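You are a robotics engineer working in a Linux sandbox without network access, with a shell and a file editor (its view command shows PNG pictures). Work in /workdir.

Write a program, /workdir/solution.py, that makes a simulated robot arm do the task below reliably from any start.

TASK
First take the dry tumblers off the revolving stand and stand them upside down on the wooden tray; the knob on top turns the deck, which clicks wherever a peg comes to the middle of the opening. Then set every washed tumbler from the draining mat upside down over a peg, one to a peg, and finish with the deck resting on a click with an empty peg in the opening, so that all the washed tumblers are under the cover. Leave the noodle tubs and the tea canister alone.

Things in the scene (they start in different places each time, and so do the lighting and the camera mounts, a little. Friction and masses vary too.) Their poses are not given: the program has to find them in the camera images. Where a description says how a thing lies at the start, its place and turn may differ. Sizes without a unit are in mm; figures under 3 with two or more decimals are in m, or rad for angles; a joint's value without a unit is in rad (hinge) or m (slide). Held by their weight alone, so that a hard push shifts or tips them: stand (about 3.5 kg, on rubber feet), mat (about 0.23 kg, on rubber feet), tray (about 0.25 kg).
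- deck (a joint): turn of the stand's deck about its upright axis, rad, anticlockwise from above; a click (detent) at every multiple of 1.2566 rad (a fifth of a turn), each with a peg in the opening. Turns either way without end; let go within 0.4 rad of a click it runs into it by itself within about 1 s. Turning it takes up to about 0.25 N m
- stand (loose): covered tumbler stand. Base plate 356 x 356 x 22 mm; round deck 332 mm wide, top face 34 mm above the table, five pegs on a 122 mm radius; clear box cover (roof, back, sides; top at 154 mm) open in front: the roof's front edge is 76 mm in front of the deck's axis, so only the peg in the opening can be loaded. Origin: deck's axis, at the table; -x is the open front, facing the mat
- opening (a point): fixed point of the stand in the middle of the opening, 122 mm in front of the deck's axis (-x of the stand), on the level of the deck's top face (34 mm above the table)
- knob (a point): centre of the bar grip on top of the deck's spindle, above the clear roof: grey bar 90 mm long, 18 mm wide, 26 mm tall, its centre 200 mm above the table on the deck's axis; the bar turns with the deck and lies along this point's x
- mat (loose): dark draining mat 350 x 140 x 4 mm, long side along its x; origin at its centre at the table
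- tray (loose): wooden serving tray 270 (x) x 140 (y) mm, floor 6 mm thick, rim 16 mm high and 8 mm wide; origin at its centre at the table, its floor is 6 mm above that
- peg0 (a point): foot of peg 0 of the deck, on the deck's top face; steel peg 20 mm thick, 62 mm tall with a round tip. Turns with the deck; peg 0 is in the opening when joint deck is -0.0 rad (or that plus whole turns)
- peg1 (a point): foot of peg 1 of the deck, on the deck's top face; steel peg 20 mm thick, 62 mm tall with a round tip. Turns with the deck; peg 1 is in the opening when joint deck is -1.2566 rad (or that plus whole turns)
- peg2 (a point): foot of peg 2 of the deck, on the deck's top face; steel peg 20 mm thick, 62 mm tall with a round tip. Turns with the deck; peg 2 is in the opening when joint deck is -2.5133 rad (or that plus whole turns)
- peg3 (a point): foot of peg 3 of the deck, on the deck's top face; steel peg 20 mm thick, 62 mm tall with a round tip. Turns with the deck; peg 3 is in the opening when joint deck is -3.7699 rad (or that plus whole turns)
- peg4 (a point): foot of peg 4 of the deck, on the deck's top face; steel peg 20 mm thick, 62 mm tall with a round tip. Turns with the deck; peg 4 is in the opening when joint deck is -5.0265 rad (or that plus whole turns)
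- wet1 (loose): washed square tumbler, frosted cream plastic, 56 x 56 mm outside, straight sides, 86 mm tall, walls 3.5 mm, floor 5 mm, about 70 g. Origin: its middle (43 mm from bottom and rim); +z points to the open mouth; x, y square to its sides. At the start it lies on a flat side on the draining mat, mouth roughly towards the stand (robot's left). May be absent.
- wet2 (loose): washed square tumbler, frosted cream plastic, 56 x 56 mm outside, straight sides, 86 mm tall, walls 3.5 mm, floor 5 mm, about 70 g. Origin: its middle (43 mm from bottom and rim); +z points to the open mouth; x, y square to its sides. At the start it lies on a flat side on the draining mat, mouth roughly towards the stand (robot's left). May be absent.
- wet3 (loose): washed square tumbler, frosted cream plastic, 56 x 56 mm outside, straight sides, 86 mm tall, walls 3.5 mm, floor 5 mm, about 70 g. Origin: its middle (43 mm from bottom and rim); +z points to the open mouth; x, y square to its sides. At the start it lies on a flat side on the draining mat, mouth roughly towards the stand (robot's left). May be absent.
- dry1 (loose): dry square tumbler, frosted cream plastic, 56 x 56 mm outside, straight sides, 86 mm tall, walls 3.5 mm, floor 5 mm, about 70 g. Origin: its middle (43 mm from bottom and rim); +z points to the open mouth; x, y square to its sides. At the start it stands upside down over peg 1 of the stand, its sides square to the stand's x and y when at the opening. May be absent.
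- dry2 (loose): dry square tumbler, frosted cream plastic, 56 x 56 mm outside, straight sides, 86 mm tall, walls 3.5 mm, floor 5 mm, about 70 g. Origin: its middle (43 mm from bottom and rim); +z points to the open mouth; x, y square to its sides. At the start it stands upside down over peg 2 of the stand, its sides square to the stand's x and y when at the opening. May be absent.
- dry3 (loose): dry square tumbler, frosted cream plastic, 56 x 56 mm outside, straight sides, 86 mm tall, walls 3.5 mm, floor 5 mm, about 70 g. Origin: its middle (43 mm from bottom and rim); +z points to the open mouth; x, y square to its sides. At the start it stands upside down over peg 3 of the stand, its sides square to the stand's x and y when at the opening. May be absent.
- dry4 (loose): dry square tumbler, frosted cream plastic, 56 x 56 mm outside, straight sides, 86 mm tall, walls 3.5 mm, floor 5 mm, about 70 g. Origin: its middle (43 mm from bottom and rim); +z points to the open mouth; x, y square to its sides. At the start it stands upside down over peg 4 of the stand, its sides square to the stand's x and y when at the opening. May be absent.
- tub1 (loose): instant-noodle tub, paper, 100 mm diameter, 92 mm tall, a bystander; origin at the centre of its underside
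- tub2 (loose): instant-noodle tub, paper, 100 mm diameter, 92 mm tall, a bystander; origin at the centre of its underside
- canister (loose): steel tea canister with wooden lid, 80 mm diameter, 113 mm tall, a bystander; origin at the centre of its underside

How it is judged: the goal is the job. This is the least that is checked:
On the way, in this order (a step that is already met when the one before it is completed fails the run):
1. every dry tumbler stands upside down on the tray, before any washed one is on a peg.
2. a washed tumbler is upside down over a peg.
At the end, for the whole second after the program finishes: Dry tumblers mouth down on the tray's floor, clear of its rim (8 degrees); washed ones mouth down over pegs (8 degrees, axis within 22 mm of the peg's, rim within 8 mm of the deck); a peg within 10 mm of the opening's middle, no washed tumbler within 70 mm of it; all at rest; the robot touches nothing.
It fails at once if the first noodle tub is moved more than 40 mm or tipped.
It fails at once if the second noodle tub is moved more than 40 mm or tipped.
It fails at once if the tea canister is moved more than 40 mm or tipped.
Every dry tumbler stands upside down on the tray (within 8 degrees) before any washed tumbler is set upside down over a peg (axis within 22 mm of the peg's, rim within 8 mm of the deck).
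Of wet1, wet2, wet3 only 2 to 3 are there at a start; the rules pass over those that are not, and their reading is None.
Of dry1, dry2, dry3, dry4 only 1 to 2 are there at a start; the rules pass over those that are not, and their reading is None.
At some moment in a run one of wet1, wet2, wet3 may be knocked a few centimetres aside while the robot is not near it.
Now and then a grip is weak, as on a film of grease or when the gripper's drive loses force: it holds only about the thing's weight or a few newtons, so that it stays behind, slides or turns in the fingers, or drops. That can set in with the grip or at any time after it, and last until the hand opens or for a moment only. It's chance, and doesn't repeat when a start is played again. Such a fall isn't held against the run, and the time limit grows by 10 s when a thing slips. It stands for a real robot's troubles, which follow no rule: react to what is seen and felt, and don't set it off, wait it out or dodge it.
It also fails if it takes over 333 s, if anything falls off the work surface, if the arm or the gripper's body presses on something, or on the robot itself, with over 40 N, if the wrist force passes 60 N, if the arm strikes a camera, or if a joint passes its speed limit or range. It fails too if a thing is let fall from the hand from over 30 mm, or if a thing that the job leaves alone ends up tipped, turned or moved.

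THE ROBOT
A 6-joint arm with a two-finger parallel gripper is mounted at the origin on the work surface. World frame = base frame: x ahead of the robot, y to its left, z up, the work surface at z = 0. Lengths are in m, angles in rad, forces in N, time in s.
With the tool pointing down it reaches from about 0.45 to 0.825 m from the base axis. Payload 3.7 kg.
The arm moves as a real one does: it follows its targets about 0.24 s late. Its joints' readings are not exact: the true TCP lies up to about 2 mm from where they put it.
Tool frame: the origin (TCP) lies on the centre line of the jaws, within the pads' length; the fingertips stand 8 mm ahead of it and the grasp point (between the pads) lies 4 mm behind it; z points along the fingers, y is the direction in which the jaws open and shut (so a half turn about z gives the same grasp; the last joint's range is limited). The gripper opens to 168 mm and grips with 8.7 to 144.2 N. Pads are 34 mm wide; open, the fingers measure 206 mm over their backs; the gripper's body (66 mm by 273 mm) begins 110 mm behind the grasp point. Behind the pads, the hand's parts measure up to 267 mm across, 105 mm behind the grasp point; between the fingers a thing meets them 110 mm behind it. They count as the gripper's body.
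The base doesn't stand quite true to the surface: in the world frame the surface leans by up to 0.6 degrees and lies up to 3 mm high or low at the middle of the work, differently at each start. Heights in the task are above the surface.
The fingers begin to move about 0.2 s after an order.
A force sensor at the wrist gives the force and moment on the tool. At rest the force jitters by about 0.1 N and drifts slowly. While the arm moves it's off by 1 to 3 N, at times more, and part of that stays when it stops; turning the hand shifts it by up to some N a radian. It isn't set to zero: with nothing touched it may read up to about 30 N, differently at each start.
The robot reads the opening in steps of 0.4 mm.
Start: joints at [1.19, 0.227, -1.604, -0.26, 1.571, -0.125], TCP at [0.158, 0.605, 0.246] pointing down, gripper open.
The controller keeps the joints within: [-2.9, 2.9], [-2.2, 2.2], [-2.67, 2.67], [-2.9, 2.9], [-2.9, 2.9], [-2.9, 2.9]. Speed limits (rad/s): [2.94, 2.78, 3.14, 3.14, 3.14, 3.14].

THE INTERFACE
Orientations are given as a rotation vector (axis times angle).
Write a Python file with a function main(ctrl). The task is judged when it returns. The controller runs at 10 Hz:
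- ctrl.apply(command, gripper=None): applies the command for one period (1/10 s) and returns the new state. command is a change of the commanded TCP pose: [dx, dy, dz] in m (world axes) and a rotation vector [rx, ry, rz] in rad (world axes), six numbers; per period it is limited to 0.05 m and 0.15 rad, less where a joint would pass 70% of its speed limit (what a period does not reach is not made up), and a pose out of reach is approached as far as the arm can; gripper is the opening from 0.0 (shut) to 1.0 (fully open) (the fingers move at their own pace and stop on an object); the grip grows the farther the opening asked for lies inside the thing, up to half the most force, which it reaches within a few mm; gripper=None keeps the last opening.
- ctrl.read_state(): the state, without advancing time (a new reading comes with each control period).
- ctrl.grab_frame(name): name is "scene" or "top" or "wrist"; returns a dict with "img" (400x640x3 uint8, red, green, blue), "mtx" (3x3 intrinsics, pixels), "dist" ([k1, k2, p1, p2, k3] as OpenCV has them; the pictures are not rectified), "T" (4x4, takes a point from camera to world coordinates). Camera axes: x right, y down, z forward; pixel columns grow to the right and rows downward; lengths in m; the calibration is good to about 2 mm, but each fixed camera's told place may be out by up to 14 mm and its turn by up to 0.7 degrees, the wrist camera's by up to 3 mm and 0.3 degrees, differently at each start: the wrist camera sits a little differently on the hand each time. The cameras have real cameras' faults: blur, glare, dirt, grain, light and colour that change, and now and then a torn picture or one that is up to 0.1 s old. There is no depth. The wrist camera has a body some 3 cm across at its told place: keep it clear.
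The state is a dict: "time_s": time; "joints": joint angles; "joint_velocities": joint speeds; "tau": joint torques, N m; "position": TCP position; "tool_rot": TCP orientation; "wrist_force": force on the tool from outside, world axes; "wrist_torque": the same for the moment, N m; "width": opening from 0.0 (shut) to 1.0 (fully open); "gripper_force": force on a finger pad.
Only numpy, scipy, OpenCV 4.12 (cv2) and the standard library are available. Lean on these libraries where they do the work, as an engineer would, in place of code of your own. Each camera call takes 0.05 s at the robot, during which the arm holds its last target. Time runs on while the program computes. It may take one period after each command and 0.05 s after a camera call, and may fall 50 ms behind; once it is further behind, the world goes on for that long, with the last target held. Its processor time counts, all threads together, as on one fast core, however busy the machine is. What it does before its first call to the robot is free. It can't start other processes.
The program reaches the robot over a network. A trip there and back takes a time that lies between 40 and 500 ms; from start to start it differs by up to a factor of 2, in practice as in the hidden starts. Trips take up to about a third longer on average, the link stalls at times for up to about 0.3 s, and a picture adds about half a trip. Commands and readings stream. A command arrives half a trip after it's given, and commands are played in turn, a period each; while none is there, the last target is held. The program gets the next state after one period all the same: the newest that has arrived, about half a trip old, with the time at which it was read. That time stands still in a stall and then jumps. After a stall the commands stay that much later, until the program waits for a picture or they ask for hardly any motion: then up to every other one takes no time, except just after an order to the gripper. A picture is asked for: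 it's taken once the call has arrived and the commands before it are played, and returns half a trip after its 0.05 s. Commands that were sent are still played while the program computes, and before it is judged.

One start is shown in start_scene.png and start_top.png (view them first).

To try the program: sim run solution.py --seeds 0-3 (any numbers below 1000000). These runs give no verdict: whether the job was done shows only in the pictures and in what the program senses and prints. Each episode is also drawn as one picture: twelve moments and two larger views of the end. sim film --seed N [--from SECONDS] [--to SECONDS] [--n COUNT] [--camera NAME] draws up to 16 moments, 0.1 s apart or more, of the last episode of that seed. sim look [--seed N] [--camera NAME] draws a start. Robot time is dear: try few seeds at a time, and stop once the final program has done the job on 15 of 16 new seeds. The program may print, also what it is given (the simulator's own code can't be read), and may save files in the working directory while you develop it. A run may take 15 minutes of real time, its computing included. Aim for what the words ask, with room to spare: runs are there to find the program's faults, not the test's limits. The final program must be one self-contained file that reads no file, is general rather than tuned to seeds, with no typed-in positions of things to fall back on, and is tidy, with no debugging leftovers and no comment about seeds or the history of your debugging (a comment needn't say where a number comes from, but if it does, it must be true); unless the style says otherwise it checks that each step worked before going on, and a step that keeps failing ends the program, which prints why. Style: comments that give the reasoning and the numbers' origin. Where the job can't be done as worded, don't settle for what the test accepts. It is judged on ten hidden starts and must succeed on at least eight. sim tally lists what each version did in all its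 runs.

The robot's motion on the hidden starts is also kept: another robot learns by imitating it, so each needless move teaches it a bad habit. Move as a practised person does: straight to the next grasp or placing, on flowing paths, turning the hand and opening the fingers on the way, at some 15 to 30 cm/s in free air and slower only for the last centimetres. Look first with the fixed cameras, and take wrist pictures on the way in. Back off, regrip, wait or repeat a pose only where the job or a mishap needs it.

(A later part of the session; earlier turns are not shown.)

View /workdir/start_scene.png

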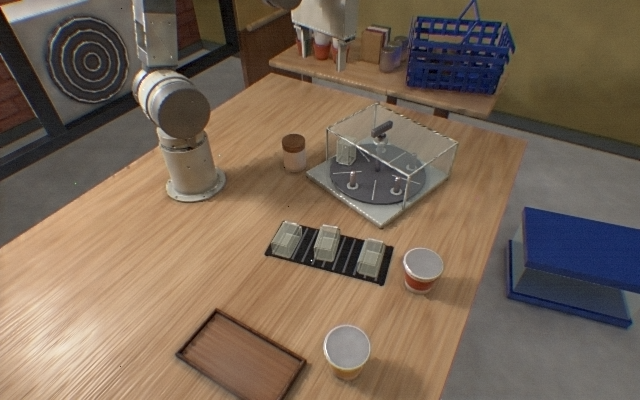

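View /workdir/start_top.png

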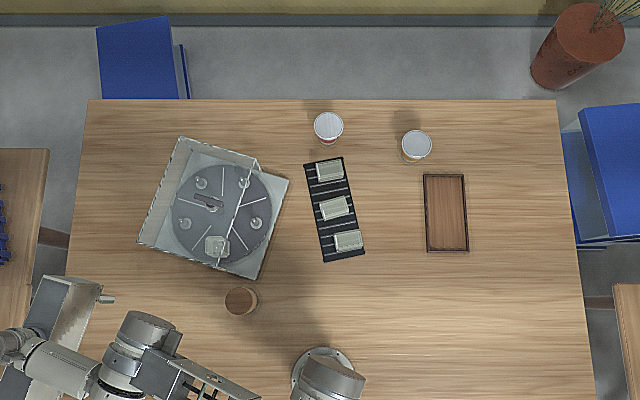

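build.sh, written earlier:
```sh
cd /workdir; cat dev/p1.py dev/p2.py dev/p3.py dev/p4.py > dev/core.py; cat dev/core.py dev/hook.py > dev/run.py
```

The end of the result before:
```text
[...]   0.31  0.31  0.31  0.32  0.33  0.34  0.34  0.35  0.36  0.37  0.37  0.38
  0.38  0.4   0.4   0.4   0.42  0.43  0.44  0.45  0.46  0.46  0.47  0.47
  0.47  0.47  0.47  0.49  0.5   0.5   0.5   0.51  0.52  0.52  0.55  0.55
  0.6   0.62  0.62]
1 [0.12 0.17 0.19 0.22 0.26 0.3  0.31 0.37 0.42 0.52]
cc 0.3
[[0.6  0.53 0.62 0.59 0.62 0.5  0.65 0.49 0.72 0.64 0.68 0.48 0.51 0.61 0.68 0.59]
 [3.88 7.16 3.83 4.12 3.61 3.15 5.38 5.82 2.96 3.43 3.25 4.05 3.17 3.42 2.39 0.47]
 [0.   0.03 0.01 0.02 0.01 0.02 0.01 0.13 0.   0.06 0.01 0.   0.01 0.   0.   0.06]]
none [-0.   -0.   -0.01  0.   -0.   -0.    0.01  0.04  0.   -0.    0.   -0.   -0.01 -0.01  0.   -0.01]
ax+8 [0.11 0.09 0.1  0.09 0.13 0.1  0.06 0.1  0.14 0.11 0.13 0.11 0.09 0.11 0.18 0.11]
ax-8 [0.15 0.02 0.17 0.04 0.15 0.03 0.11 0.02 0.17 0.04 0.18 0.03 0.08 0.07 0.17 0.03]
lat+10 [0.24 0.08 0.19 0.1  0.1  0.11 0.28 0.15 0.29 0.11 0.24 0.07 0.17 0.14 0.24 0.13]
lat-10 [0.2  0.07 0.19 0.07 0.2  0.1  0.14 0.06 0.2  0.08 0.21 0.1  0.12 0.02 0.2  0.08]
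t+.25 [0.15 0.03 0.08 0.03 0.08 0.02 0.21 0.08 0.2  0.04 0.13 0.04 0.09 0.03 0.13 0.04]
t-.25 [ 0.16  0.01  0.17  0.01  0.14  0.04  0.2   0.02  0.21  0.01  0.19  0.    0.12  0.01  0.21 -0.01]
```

```bash
cd /workdir; sh dev/build.sh; wc -l dev/*.py; cat dev/p1.py dev/p2.py
```

```bash
cd /workdir; cat dev/p3.py dev/hook.py dev/build.sh
```

```bash
cd /workdir; head -c 29000 dev/p4.py
```

```bash
cd /workdir; tail -c +29001 dev/p4.py
```

```text
    20 dev/b1.py
     5 dev/b10.py
     7 dev/b2.py
    56 dev/b3.py
    56 dev/b4.py
    17 dev/b5.py
    17 dev/b6.py
    22 dev/b7.py
    24 dev/b8.py
    23 dev/b9.py
    20 dev/bench.py
    28 dev/collect.py
  1677 dev/core.py
     6 dev/ed.py
    27 dev/hook.py
    28 dev/kin.py
     9 dev/mont.py
   219 dev/p1.py
   458 dev/p2.py
   305 dev/p3.py
   695 dev/p4.py
     7 dev/probe0.py
    31 dev/probe1.py
    61 dev/probe2.py
    12 dev/rect.py
  1704 dev/run.py
  1637 dev/run2.py
    22 dev/t1.py
    29 dev/t2.py
    22 dev/t3.py
    13 dev/t4.py
    13 dev/t5.py
     8 dev/tr.py
    17 dev/vw.py
    10 dev/z.py
  7305 total
"""Clear the dry tumblers off a revolving stand and load the washed ones onto it.

Everything is found by fitting known outlines to the pictures.  The fixed cameras give
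the layout; the wrist camera, calibrated on the robot's own fingers, gives the last
millimetres and also corrects the fixed cameras.  Each transfer is planned over a set of
grasps against a simple model of the hand and of the things on the table, so the same
code serves the usual moves and a tumbler that has slipped or dropped.

A washed tumbler is turned mouth down without a regrip: the hand takes it slanting
towards its mouth, and half a turn of the last joint then brings the mouth round.

Units are m, rad, s and N.  Sizes come from the task text unless a comment says otherwise.
"""
import itertools
from collections import namedtuple
from contextlib import suppress

import cv2
import numpy as np
from numpy.linalg import inv, norm
from scipy.optimize import linear_sum_assignment
from scipy.spatial.transform import Rotation

cv2.setNumThreads(1)

# ---------------------------------------------------------------- the things

CLICK = 2 * np.pi / 5
PEG_CIRCLE, PEG_HEIGHT, PEG_RADIUS = 0.122, 0.062, 0.010
DECK_RADIUS, DECK_TOP = 0.166, 0.034
PLATE_HALF, PLATE_TOP = np.array([0.178, 0.178]), 0.022
ROOF_FRONT, ROOF_TOP = -0.076, 0.154
KNOB_HALF, KNOB_HEIGHT = np.array([0.045, 0.009, 0.013]), 0.200
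MAT_HALF, MAT_TOP = np.array([0.175, 0.070]), 0.004
TRAY_HALF, TRAY_FLOOR, TRAY_RIM, TRAY_TOP = np.array([0.135, 0.070]), 0.006, 0.008, 0.016
TUMBLER_HALF, WALL = np.array([0.028, 0.028, 0.043]), 0.0035
BALANCE_POINT = -0.0065     # along the tumbler's axis; follows from its wall and floor thickness
TUB, CANISTER = (0.050, 0.092), (0.040, 0.113)      # radius, height
# Measured in wrist pictures: the deck's white spokes (inner and outer radius) and rings, the
# cover's white frame, the mat's stripes, how far such markings stand proud, the height at
# which the tray's rounded rim is widest, and the chamfer of a tumbler's corners.
SPOKE, RING_RADIUS = (0.055, 0.155), 0.019
FRAME_HALF, FRAME_FRONT, FRAME_HEIGHT = 0.176, -0.075, 0.155
STRIPE_PITCH, STRIPE_HALF = 0.030, 0.063
MARKING, TRAY_SHOULDER = 0.0013, 0.013
CHAMFER = 0.007

X, Y, Z = np.eye(3)


class Failure(Exception):
    """A step that keeps failing; the text says why."""


# ---------------------------------------------------------------- poses (4x4 matrices)

def pose(position=(0, 0, 0), rotvec=(0, 0, 0)):
    T = np.eye(4)
    T[:3, :3] = cv2.Rodrigues(np.array(rotvec, float))[0]
    T[:3, 3] = position
    return T


def flat_pose(x, y, yaw, z=0.0):
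    return pose((x, y, z), yaw * Z)


def shifted(T, offset):
    """T moved by an offset in world axes."""
    return pose(offset) @ T


def transform(T, points):
    """Points (n, 3) taken through one pose or a stack of them."""
    return points @ np.swapaxes(T[..., :3, :3], -1, -2) + T[..., None, :3, 3]


def apart(A, B):
    """Distance and angle between two poses."""
    return norm(A[:3, 3] - B[:3, 3]), Rotation.from_matrix(A[:3, :3] @ B[:3, :3].T).magnitude()


def unit(v):
    return v / np.maximum(norm(v, axis=-1, keepdims=True), 1e-12)


def wrap(angle, period=2 * np.pi):
    return (angle + period / 2) % period - period / 2


def steps(reach, step):
    """Values from -reach to reach, with 0 among them."""
    n = int(round(reach / step))
    return np.arange(-n, n + 1) * step


def grid(*axes):
    return np.stack(np.meshgrid(*axes, indexing="ij"), -1).reshape(-1, len(axes))


def inside(x, y, half):
    return (np.abs(x) < half[0]) & (np.abs(y) < half[1])


def peg_foot(peg):
    """Pose of a peg's foot on the deck."""
    return flat_pose(0, 0, peg * CLICK) @ pose((-PEG_CIRCLE, 0, DECK_TOP))


# A tumbler at rest on a surface at the origin; when lying, its mouth is towards +x.
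UPSIDE_DOWN = pose(TUMBLER_HALF[2] * Z, np.pi * X)
UPRIGHT = pose(TUMBLER_HALF[2] * Z)
LYING = pose(TUMBLER_HALF[0] * Z, np.pi / 2 * Y)
QUARTER_TURNS = [flat_pose(0, 0, k * np.pi / 2) for k in range(4)]
END_FOR_END = pose(rotvec=np.pi * X)
POINTING_DOWN = pose(rotvec=np.pi * X)      # the tool, with the wrist camera towards +x


# ---------------------------------------------------------------- outlines

# What a picture shows at a model point: a step to a darker or a lighter inside, a step to
# a cream inside, any step, a thin light line, or (not an edge) cream colour.  The inside
# is left of the tangent, so an anticlockwise outline seen from above encloses it.
DARK, LIGHT, PALE, ANY, LINE, CREAM = range(6)
Edges = namedtuple("Edges", "points tangents kinds")


def join(*parts):
    return Edges(*map(np.concatenate, zip(*parts)))


def moved(T, edges):
    return Edges(transform(T, edges.points), edges.tangents @ T[:3, :3].T, edges.kinds)


def polyline(corners, kind, spacing=0.012):
    parts = []
    corners = np.array(corners, float)
    for a, b in zip(corners, corners[1:]):
        n = max(1, round(norm(b - a) / spacing))
        share = (np.arange(n)[:, None] + 1) / (n + 1)
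        parts.append(Edges(a + share * (b - a), np.tile(unit(b - a), (n, 1)), np.full(n, kind)))
    return join(*parts)


def circle(centre, radius, kind, n):
    a = np.arange(n) * 2 * np.pi / n
    outward = np.column_stack([np.cos(a), np.sin(a), np.zeros(n)])
    return Edges(centre + radius * outward, np.cross(Z, outward), np.full(n, kind))


def rectangle(half):
    return np.array([(1, 1), (-1, 1), (-1, -1), (1, -1)]) * half[:2]


class Prism:
    """A convex solid, made of an anticlockwise polygon between two heights."""

    def __init__(self, polygon, bottom, top, kind, spacing):
        corners = np.column_stack([polygon, np.zeros(len(polygon))])
        following = np.roll(corners, -1, 0)
        faces = unit(np.cross(following - corners, Z))
        parts, left, right = [], [], []
        for a, b, face, next_face in zip(corners, following, faces, np.roll(faces, -1, 0)):
            for ends, on_left, on_right in (((a + top * Z, b + top * Z), Z, face),
                                            ((a + bottom * Z, b + bottom * Z), face, -Z),
                                            ((b + bottom * Z, b + top * Z), face, next_face)):
                parts.append(polyline(ends, kind, spacing))
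                left += [on_left] * len(parts[-1].kinds)
                right += [on_right] * len(parts[-1].kinds)
        self.edges, self.left, self.right = join(*parts), np.array(left), np.array(right)

    def silhouette(self, view, T):
        """The edges between a face that the camera sees and one that it does not."""
        points, tangents, kinds = self.edges
        to_camera = (view.camera[:3, 3] - T[:3, 3]) @ T[:3, :3] - points
        sees_left, sees_right = (self.left * to_camera).sum(1) > 0, (self.right * to_camera).sum(1) > 0
        keep = sees_left != sees_right
        return Edges(points[keep], (tangents * np.where(sees_left, 1, -1)[:, None])[keep], kinds[keep])


DECK_EDGES = moved(pose(MARKING * Z), join(*(
    join(moved(flat_pose(0, 0, peg * CLICK), polyline([(r, 0, DECK_TOP) for r in SPOKE], LINE, 0.007)),
         circle(peg_foot(peg)[:3, 3], RING_RADIUS, LIGHT, 12))
    for peg in range(5))))
COVER_EDGES = polyline([(x, side * FRAME_HALF, FRAME_HEIGHT) for x, side in (
    (FRAME_FRONT, 1), (FRAME_FRONT, -1), (FRAME_HALF, -1), (FRAME_HALF, 1), (FRAME_FRONT, 1))], LINE)
STRIPES = join(*(polyline([(x, y, MAT_TOP + MARKING) for y in (-STRIPE_HALF, STRIPE_HALF)], LINE, 0.02)
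                 for x in steps(5 * STRIPE_PITCH, STRIPE_PITCH)))
MAT = Prism(rectangle(MAT_HALF), 0, MAT_TOP, DARK, 0.012)
TRAY = Prism(rectangle(TRAY_HALF + 0.0005), 0, TRAY_SHOULDER, DARK, 0.010)
KNOB = Prism(rectangle(KNOB_HALF), KNOB_HEIGHT - KNOB_HALF[2], KNOB_HEIGHT + KNOB_HALF[2], ANY, 0.005)

TUMBLER_SIDE = np.array([(TUMBLER_HALF[0], y, 0) for y in (CHAMFER - TUMBLER_HALF[1], TUMBLER_HALF[1] - CHAMFER)])
TUMBLER = Prism(np.concatenate([transform(turn, TUMBLER_SIDE)[:, :2] for turn in QUARTER_TURNS]),
                -TUMBLER_HALF[2], TUMBLER_HALF[2], PALE, 0.007)
# Round the floor, the ends of the walls show as a light band.
FLOOR_BAND = join(*(moved(turn, polyline(TUMBLER_SIDE - (WALL / 2, 0, TUMBLER_HALF[2]), LINE, 0.007))
                    for turn in QUARTER_TURNS))
CORE_POINTS = grid((-0.016, 0.016), (-0.016, 0.016), steps(0.032, 0.008))
TUMBLER_CORE = Edges(CORE_POINTS, np.tile(Z, (len(CORE_POINTS), 1)), np.full(len(CORE_POINTS), CREAM))


def resting_tumbler(view, T):
    """Outline and colour, which are the same whichever end the mouth is at."""
    return join(TUMBLER.silhouette(view, T), TUMBLER_CORE)


def held_tumbler(view, T):
    """Colour is no help in front of the fingers, but the floor's band is when it faces the camera."""
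    to_camera = unit(view.camera[:3, 3] - T[:3, 3] + TUMBLER_HALF[2] * T[:3, 2])
    silhouette = TUMBLER.silhouette(view, T)
    return join(silhouette, FLOOR_BAND) if to_camera @ T[:3, 2] < -0.5 else silhouette


# Outline of a fully open finger in the tool frame, fitted to many wrist pictures.
FINGER = np.array([(0.0185, 0.1017, -0.060), (0.0173, 0.1010, 0.008), (0.0151, 0.0834, 0.008),
                   (0.0, 0.0901, 0.008), (-0.0139, 0.0833, 0.008), (-0.0140, 0.0832, -0.025)])
FINGER_EDGES = join(*(polyline(FINGER * (1, side, 1), ANY, 0.003) for side in (1, -1)))


# ---------------------------------------------------------------- pictures

Matches = namedtuple("Matches", "points pixels normals weights")
RELATIVE, WARMTH, YELLOWNESS, BRIGHTNESS = range(4)
CLEAR_CONTRAST = 0.15       # well above the grain, and less than most true edges show


class View:
    """One picture, with the means to compare models with it."""

    def __init__(self, name, frame):
        self.name = name
        self.matrix, self.distortion = np.array(frame["mtx"]), np.array(frame["dist"])
        self.told = self.camera = np.array(frame["T"])
        self.tool = None        # for the wrist camera: the tool's pose when the picture was taken
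        self.unrest = 0.0       # and how far the arm then still was from its target
        # Warmth sets grey and cream apart from wood, yellowness sets cream apart from grey.
        # Ratios keep contrasts independent of the exposure; the 25 tames noise in the dark.
        red, green, blue = cv2.split(cv2.GaussianBlur(frame["img"].astype(np.float32), (0, 0), 0.8) + 25)
        grey = (red + green + blue) / 3
        self.image = cv2.merge([grey / cv2.blur(grey, (31, 31)),
                                cv2.GaussianBlur(cv2.log(2 * red / (green + blue)), (0, 0), 0.6),
                                cv2.GaussianBlur(cv2.log(green / blue), (0, 0), 1.2), cv2.log(grey)])
        self.blue, self.burnt = cv2.log(blue), green > 25 + 247
        self.clear_contrast = CLEAR_CONTRAST
        self.cream, self.surface = np.zeros_like(grey), np.zeros(grey.shape, np.uint8)
        self.free = np.zeros(grey.shape, np.uint8)      # 0 where something is in the way
        self.free[3:-3, 3:-3] = 1
        self.gap = 2.5 if name == "wrist" else 1.5      # px from an edge to its two sides

    def project(self, points, camera=None):
        """Pixels of world points.  (cv2.projectPoints is too slow for the grid searches.)"""
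        camera = self.camera if camera is None else camera
        local = (points - camera[:3, 3]) @ camera[:3, :3]
        depth = np.maximum(local[..., 2], 0.02)
        x, y = local[..., 0] / depth, local[..., 1] / depth
        r2 = np.minimum(x * x + y * y, 3.0)
        k1, k2 = self.distortion[:2]        # these cameras report no other distortion
        scale = 1 + r2 * (k1 + k2 * r2)
        K = self.matrix
        return np.stack([K[0, 0] * scale * x + K[0, 2], K[1, 1] * scale * y + K[1, 2]], -1)

    def fill(self, image, points, value):
        """Paint the convex hull of world points into an image."""
        cv2.fillConvexPoly(image, cv2.convexHull(self.project(points).round().astype(np.int32)), value)

    def hide(self, points):
        self.fill(self.free, points, 0)

    @staticmethod
    def sample(image, pixels):
        """Values of an image at an (n, m, 2) array of pixels."""
        return cv2.remap(image, pixels.astype(np.float32), None, cv2.INTER_LINEAR,
                         borderMode=cv2.BORDER_REPLICATE)

    def at(self, image, points):
        """Values of an image at (n, 3) world points."""
        return self.sample(image, self.project(points)[None])[0]

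    def share_seen(self, points):
        return self.at(self.free, points).mean()

    def lay(self, edges):
        """Pixels of the edge points and the outward normals there."""
        pixels = self.project(edges.points)
        along = unit(self.project(edges.points + 0.001 * edges.tangents) - pixels)
        return pixels, np.stack([-along[..., 1], along[..., 0]], -1)

    def contrast(self, pixels, normals, kinds):
        """How strongly the picture shows what each kind of point expects, at (n, m, 2) pixels."""
        result = np.empty(pixels.shape[:2], np.float32)
        for kind in np.unique(kinds):
            k = kinds == kind
            if kind == CREAM:
                result[:, k] = 2 * CLEAR_CONTRAST * (self.sample(self.cream, pixels[:, k]) - 0.4)
                continue
            outer, inner = (self.sample(self.image, pixels[:, k] + side * self.gap * normals[k]) for side in (1, -1))
            lighter, cooler = inner[..., RELATIVE] - outer[..., RELATIVE], outer[..., WARMTH] - inner[..., WARMTH]
            if kind == LINE:
                middle = self.sample(self.image, pixels[:, k])[..., RELATIVE]
                result[:, k] = 2 * middle - inner[..., RELATIVE] - outer[..., RELATIVE] - 0.5 * np.abs(lighter)
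            elif kind == PALE:      # lighter than the mat, cooler than wood, yellower than the stand
                yellower = inner[..., YELLOWNESS] - outer[..., YELLOWNESS]
                result[:, k] = np.maximum(lighter, -0.3 * lighter) + np.maximum(1.5 * cooler, 2 * yellower)
            elif kind == ANY:
                result[:, k] = np.hypot(lighter, 1.5 * cooler)
            else:
                result[:, k] = lighter if kind == LIGHT else -lighter
        return result

    def evidence(self, edges, offsets):
        """For the model moved by each world offset: the evidence (up to 1 a point) and the points seen."""
        pixels = self.project(edges.points + offsets[:, None])
< truncated lines 351-428 >
...oms * np.repeat([0.004, 0.06], 3), axis=1)
    for reach in (4.0, 2.5):
        found = [view.match(model(view, T), T, reach) for view in views]

        def misfit(x):
            return np.concatenate([v.misfit(m, nudged(T, x @ freedoms)) for v, m in zip(views, found)])

        x, _ = solve(misfit, np.concatenate([m.weights for m in found]),
                     np.zeros(len(spreads)), np.diag(spreads ** -2), range(len(spreads)))
        T = nudged(T, x @ freedoms)
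    return T


def fit_tumbler(views, T, reach, turn):
    """Pose and score of a resting tumbler within a level shift and a turn of pose T."""
    T, _ = search(views, resting_tumbler, T, reach, 0.003, steps(turn, 0.1))
    T = refine(views, TUMBLER.silhouette, T)
    return T, score(views, resting_tumbler, T)


def mouth_evidence(view, T):
    """Positive if a wrist view shows the mouth where pose T has it, negative if at the other end.

    The mouth has a glossy white band.  In labelled pictures, an end facing the camera had its
    border at least 0.24 bluer (in log) than its middle if it was the mouth, and at most 0.03 if
    not; from the side, the mouth's end was usually 0.1 to 0.5 whiter than the other.
    """
    def values(image, T, xs, zs):
        return view.at(image, transform(T, grid(xs, steps(0.014, 0.002), zs))).mean(0)

    def whiteness(T, z):
        side = [TUMBLER_HALF[0]]
        return values(view.blue, T, side, [z]) - 3 * values(view.image, T, side, [z])[YELLOWNESS]

    if view.name != "wrist" or view.share_seen(transform(T, TUMBLER.edges.points)) < 0.8:
        return 0.0
    to_camera = unit(view.camera[:3, 3] - T[:3, 3])
    along = to_camera @ T[:3, 2]
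    if abs(along) > 0.85:
        near_end, end = (T if along > 0 else T @ END_FOR_END), [TUMBLER_HALF[2]]
        lighter = np.mean([max(values(view.blue, near_end @ turn, [x], end) for x in (0.025, 0.026, 0.027, 0.028))
                           - values(view.blue, near_end @ turn, (0.016, 0.018), end) for turn in QUARTER_TURNS])
        return np.sign(along) * (lighter - 0.12)
    if abs(along) < 0.62 and abs(T[2, 2]) < 0.5:
        whiter = []
        for end in (T, T @ END_FOR_END):
            wall = max((end @ turn for turn in QUARTER_TURNS), key=lambda W: W[:3, 0] @ to_camera)
            whiter.append(max(whiteness(wall, z) for z in (0.039, 0.0405, 0.042)) - whiteness(wall, 0.032))
        return whiter[0] - whiter[1]
    return 0.0


# ---------------------------------------------------------------- the layout

# Plan views cover the part of the table that the arm can work on, and a margin round it.
CELL = 0.004
AREA_X, AREA_Y = np.arange(0.10, 1.04, CELL), np.arange(-0.72, 0.72, CELL)
AREA = np.stack(np.broadcast_arrays(AREA_X[:, None], AREA_Y, 0.0), -1)


def high_pass(image):
    return image - cv2.GaussianBlur(image, (0, 0), 6)


def correlate(plan, draw, half, yaws):
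    """Match a drawing to a plan view at each yaw: x, y and yaw of the best match."""
    u, v = np.meshgrid(steps(half, CELL), steps(half, CELL), indexing="ij")
    best = (-np.inf,)
    for yaw in yaws:
        c, s = np.cos(yaw), np.sin(yaw)
        template = high_pass(cv2.GaussianBlur(draw(c * u + s * v, c * v - s * u).astype(np.float32), (0, 0), 0.8))
        _, peak, _, (j, i) = cv2.minMaxLoc(cv2.matchTemplate(plan, template, cv2.TM_CCOEFF_NORMED))
        best = max(best, (peak, AREA_X[i + len(u) // 2], AREA_Y[j + len(u) // 2], yaw))
    return best[1:]


def draw_deck(x, y):
    r, a = np.hypot(x, y), wrap(np.arctan2(y, x), CLICK)
    spoke = (np.abs(r * a) < 0.003) & (r > SPOKE[0]) & (r < SPOKE[1])
    ring = np.hypot(r - PEG_CIRCLE, r * (CLICK / 2 - np.abs(a))) < RING_RADIUS
    return (r > DECK_RADIUS) + 1.0 * spoke + 0.5 * ring


def draw_mat(x, y):
    return -1.0 * inside(x, y, MAT_HALF) + 0.5 * inside(x, y, MAT_HALF - 0.02)


def draw_tray(x, y):
    return -1.0 * inside(x, y, TRAY_HALF) + 0.6 * inside(x, y, TRAY_HALF - TRAY_RIM)


class Layout:
    """Poses of the stand, mat and tray, the lean of the table and the cameras' errors.

    All are kept in one Kalman filter, so that a close look with the wrist camera also
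    corrects the fixed cameras and, through them, everything they have seen.
    """

    # Standard deviations: a little over half of the limits that the task gives.  "shake"
    # is what one picture adds on its own, from the joints' readings and from the optics;
    # "twist" is the error in the last joint's reading, which turns camera and fingers alike.
    SPREADS = {"top": [0.008] * 3 + [0.007] * 3, "scene": [0.008] * 3 + [0.007] * 3,
               "wrist": [0.0017] * 3 + [0.003] * 3, "shake": [0.0007] * 3 + [0.001] * 3,
               "table": [0.002, 0.005, 0.005], "stand": [0.1, 0.1, 0.3],
               "mat": [0.1, 0.1, 0.3], "tray": [0.1, 0.1, 0.3], "twist": [0.01]}
    MID_REACH = np.array([0.6, 0.0, 0.0])
    THINGS = ("stand", "mat", "tray")
    DECK_SURFACE = 4        # its label in mark_cream

    def __init__(self):
        ends = np.cumsum([len(s) for s in self.SPREADS.values()])
        self.index = {name: np.arange(end - len(s), end) for (name, s), end in zip(self.SPREADS.items(), ends)}
        self.x = np.zeros(ends[-1])
        self.covariance = np.diag(np.concatenate(list(self.SPREADS.values())) ** 2)
        self.deck_angle = 0.0       # counted from the click on which the deck starts

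    def pose(self, name, x=None):
        x = self.x if x is None else x
        if name == "table":
            height, roll, pitch = x[self.index[name]]
            return pose(self.MID_REACH + height * Z, (roll, pitch, 0)) @ pose(-self.MID_REACH)
        if name == "deck":
            return self.pose("stand", x) @ flat_pose(0, 0, self.deck_angle)
        return self.pose("table", x) @ flat_pose(*x[self.index[name]])

    def camera(self, view, x=None):
        x = self.x if x is None else x
        error = x[self.index[view.name]]
        camera = view.told @ pose(error[:3], error[3:])
        return camera if view.tool is None else self.hand(view, x) @ inv(view.tool) @ camera

    def hand(self, view, x=None):
        """The tool's pose when a wrist picture was taken."""
        return view.tool @ flat_pose(0, 0, (self.x if x is None else x)[self.index["twist"][0]])

    def model(self, name):
        if name == "stand":
            edges = join(moved(flat_pose(0, 0, self.deck_angle), DECK_EDGES), COVER_EDGES)
            return lambda view, T: edges
        if name == "mat":
            return lambda view, T: join(MAT.silhouette(view, T), STRIPES)
        return TRAY.silhouette

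    def local(self, name, points):
        """World points in a thing's frame."""
        T = self.pose(name)
        return (points - T[:3, 3]) @ T[:3, :3]

    def height_above_floor(self, points):
        """Height of world points above the surface that is beneath each."""
        stand, mat, tray = (self.local(name, points).T[:2] for name in self.THINGS)
        floor = np.select([np.hypot(*stand) < DECK_RADIUS, inside(*stand, PLATE_HALF), inside(*mat, MAT_HALF),
                           inside(*tray, TRAY_HALF - TRAY_RIM), inside(*tray, TRAY_HALF)],
                          [DECK_TOP, PLATE_TOP, MAT_TOP, TRAY_FLOOR, TRAY_TOP], 0.0)
        return self.local("table", points)[..., 2] - floor

    def floor(self, point):
        """Level pose on the surface that is beneath a world point."""
        T = self.pose("table")
        T[:3, 3] = point - self.height_above_floor(point) * Z
        return T

    def update(self, view, found):
        """Take in matched edges: {name of a thing, or "fingers": Matches}."""
        shake = self.index["shake"]
        self.x[shake] = self.covariance[shake] = self.covariance[:, shake] = 0
        self.covariance[shake, shake] = np.square(self.SPREADS["shake"]) + np.repeat([view.unrest ** 2, 0], 3)

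        def misfit(x):
            camera = self.camera(view, x)
            shaken = camera @ pose(x[shake[:3]], x[shake[3:]])
            return np.concatenate([view.misfit(m, self.hand(view, x), camera) if name == "fingers" else
                                   view.misfit(m, self.pose(name, x), shaken) for name, m in found.items()])

        # The fixed cameras are too far off to tell the table's height from the size of things.
        names = [view.name, "shake", *found] + ["table", "twist"] * (view.name == "wrist")
        free = np.concatenate([self.index[name] for name in names if name != "fingers"])
        self.x, information = solve(misfit, np.concatenate([m.weights for m in found.values()]),
                                    self.x, inv(self.covariance), free)
        self.covariance = inv(information)
        view.camera = self.camera(view) @ pose(self.x[shake[:3]], self.x[shake[3:]])

    def sight(self, view, names, reach, turns=(0.0,)):
        """Look for things within reach of their known poses and update; those found and those missed."""
        view.camera, found, missed = self.camera(view), {}, []
        for name in names:
            model, T = self.model(name), self.pose(name)
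            edges = model(view, T)
            in_view = view.share_seen(transform(T, edges.points)) * len(edges.points)
            if in_view > 30:
                T = refine([view], model, search([view], model, T, reach, 0.003, turns)[0])
                matches = view.match(edges, T, 3.0)
                if (np.abs(view.misfit(matches, T)) < 1.5).sum() > 0.4 * in_view:
                    found[name] = matches
                else:
                    missed.append(name)
        if found:
            self.update(view, found)
        return list(found), missed

    def loosen(self, name, distance):
        """Allow for a thing's edges being off by a further distance."""
        index = self.index[name]
        self.covariance[index, index] += np.square([distance, distance, distance / PLATE_HALF[0]])

    def calibrate_wrist(self, view):
        """The open fingers are a target at a known place in front of the wrist camera."""
        view.free[:] = 1
        T, _ = search([view], lambda *_: FINGER_EDGES, view.tool, 0.005, 0.0007,
                      freedoms=in_plane(view.tool[:3, :3].T))
        self.update(view, {"fingers": view.match(FINGER_EDGES, T, 2.0)})

    def find(self, top, scene):
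        """First estimate of the stand, mat and tray; whether all three were seen."""
        # Height, drawing, its half size, symmetry, and the weight of warmth beside brightness:
        # mat and tray are both dark, but only the mat is colourless.
        drawings = {"stand": (DECK_TOP, draw_deck, 0.18, CLICK, 0),
                    "mat": (MAT_TOP, draw_mat, 0.20, np.pi, 2.5),
                    "tray": (TRAY_TOP, draw_tray, 0.16, np.pi, 0)}
        taken = np.zeros(AREA.shape[:2], bool)
        for name, (height, draw, half, period, warmth) in drawings.items():
            plan = top.sample(top.image, top.project(AREA + height * Z))
            plan = high_pass(plan[..., BRIGHTNESS] + warmth * plan[..., WARMTH])
            plan[taken] *= 0.1
            x, y, yaw = correlate(plan, draw, half, steps(period / 2, 0.08))
            if name == "stand":     # the cover tells which of the five pegs is in the opening
                yaw = max(yaw + CLICK * np.arange(5), key=lambda a: search(
                    [top], lambda *_: COVER_EDGES, flat_pose(x, y, a), 0.006, 0.003, steps(0.04, 0.02))[1])
            self.x[self.index[name]] = x, y, yaw
            taken |= norm(AREA - (x, y, 0), axis=-1) < (DECK_RADIUS if name == "stand" else 0.12)
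        if len(self.sight(top, self.THINGS, 0.009, steps(0.05, 0.025))[0]) < len(self.THINGS):
            return False
        # The two cameras can disagree by twice 14 mm plus what 0.7 degrees make at over 1 m.
        self.sight(scene, ["stand"], 0.054)
        self.sight(scene, ["mat", "tray"], 0.012)
        top.camera = self.camera(top)
        for name in self.THINGS:
            self.loosen(name, 0.002)
        return True

    def find_bystanders(self, top):
        """Poses, radii and heights of the tubs (cool lids) and the canister (a red-brown lid)."""
        found = []
        for (radius, height), warmth, yellowness in ((TUB, -1, 0), (TUB, -1, 0), (CANISTER, 1, -1.5)):
            points = transform(self.pose("table"), AREA + height * Z)
            pixels = top.project(points)
            plan = top.sample(top.image, pixels)
            plan = high_pass(warmth * plan[..., WARMTH] + yellowness * plan[..., YELLOWNESS])
            taken = (top.sample(top.free, pixels) == 0) | (norm(AREA, axis=-1) > 0.98)    # beyond the hand
            for name, half in (("stand", PLATE_HALF), ("mat", MAT_HALF), ("tray", TRAY_HALF)):
                local = transform(inv(self.pose(name)), points)
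                taken |= inside(local[..., 0], local[..., 1], half + radius - 0.015)
            for T, *_ in found:
                taken |= norm((points - T[:3, 3])[..., :2], axis=-1) < 2 * radius
            u = steps(radius + 0.02, CELL)
            disc = high_pass(np.float32(np.hypot(u[:, None], u) < radius))
            response = np.where(taken, 0, cv2.filter2D(plan, -1, disc - disc.mean()))
            centre = AREA[np.unravel_index(response.argmax(), response.shape)]
            found.append((self.pose("table") @ pose(centre), radius, height))
        return found

    def mark_cream(self, view):
        """Map how much each pixel looks like a tumbler in front of the surface behind it.

        Each surface is judged by the channel in which a tumbler differs from it, against its
        own colour in this picture.  The scales are the usual differences seen in pictures.
        """
        def slab(half, *heights):
            return np.array([(x, y, z) for x, y in rectangle(half) for z in heights])

        # Frame and outline; channel and scale; the percentile that is surely bare surface; and
        # what a burnt-out pixel counts as (on a dark surface it is likely to be a tumbler).
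        surfaces = [(None, None, WARMTH, -0.17, 60, 0.3),
                    ("tray", slab(TRAY_HALF, TRAY_TOP), WARMTH, -0.22, 60, 1.0),
                    ("mat", slab(MAT_HALF, MAT_TOP), BRIGHTNESS, 0.7, 20, 1.0),
                    ("stand", slab(PLATE_HALF, 0, PLATE_TOP), YELLOWNESS, 0.05, 45, 0.4),
                    ("stand", circle(DECK_TOP * Z, DECK_RADIUS, ANY, 24).points, YELLOWNESS, 0.05, 45, 0.8)]
        view.surface[:] = 0
        for label, (name, outline, *_) in enumerate(surfaces[1:], 1):
            view.fill(view.surface, transform(self.pose(name), outline), label)
        for label, (*_, channel, scale, percentile, burnt) in enumerate(surfaces):
            here, values = view.surface == label, view.image[..., channel]
            bare = values[::3, ::3][(here & (view.free > 0))[::3, ::3]]
            if len(bare) > 20:
                view.cream[here] = np.clip((values[here] - np.percentile(bare, percentile)) / scale, -0.5, 1.2)
                view.cream[here & view.burnt] = burnt
```

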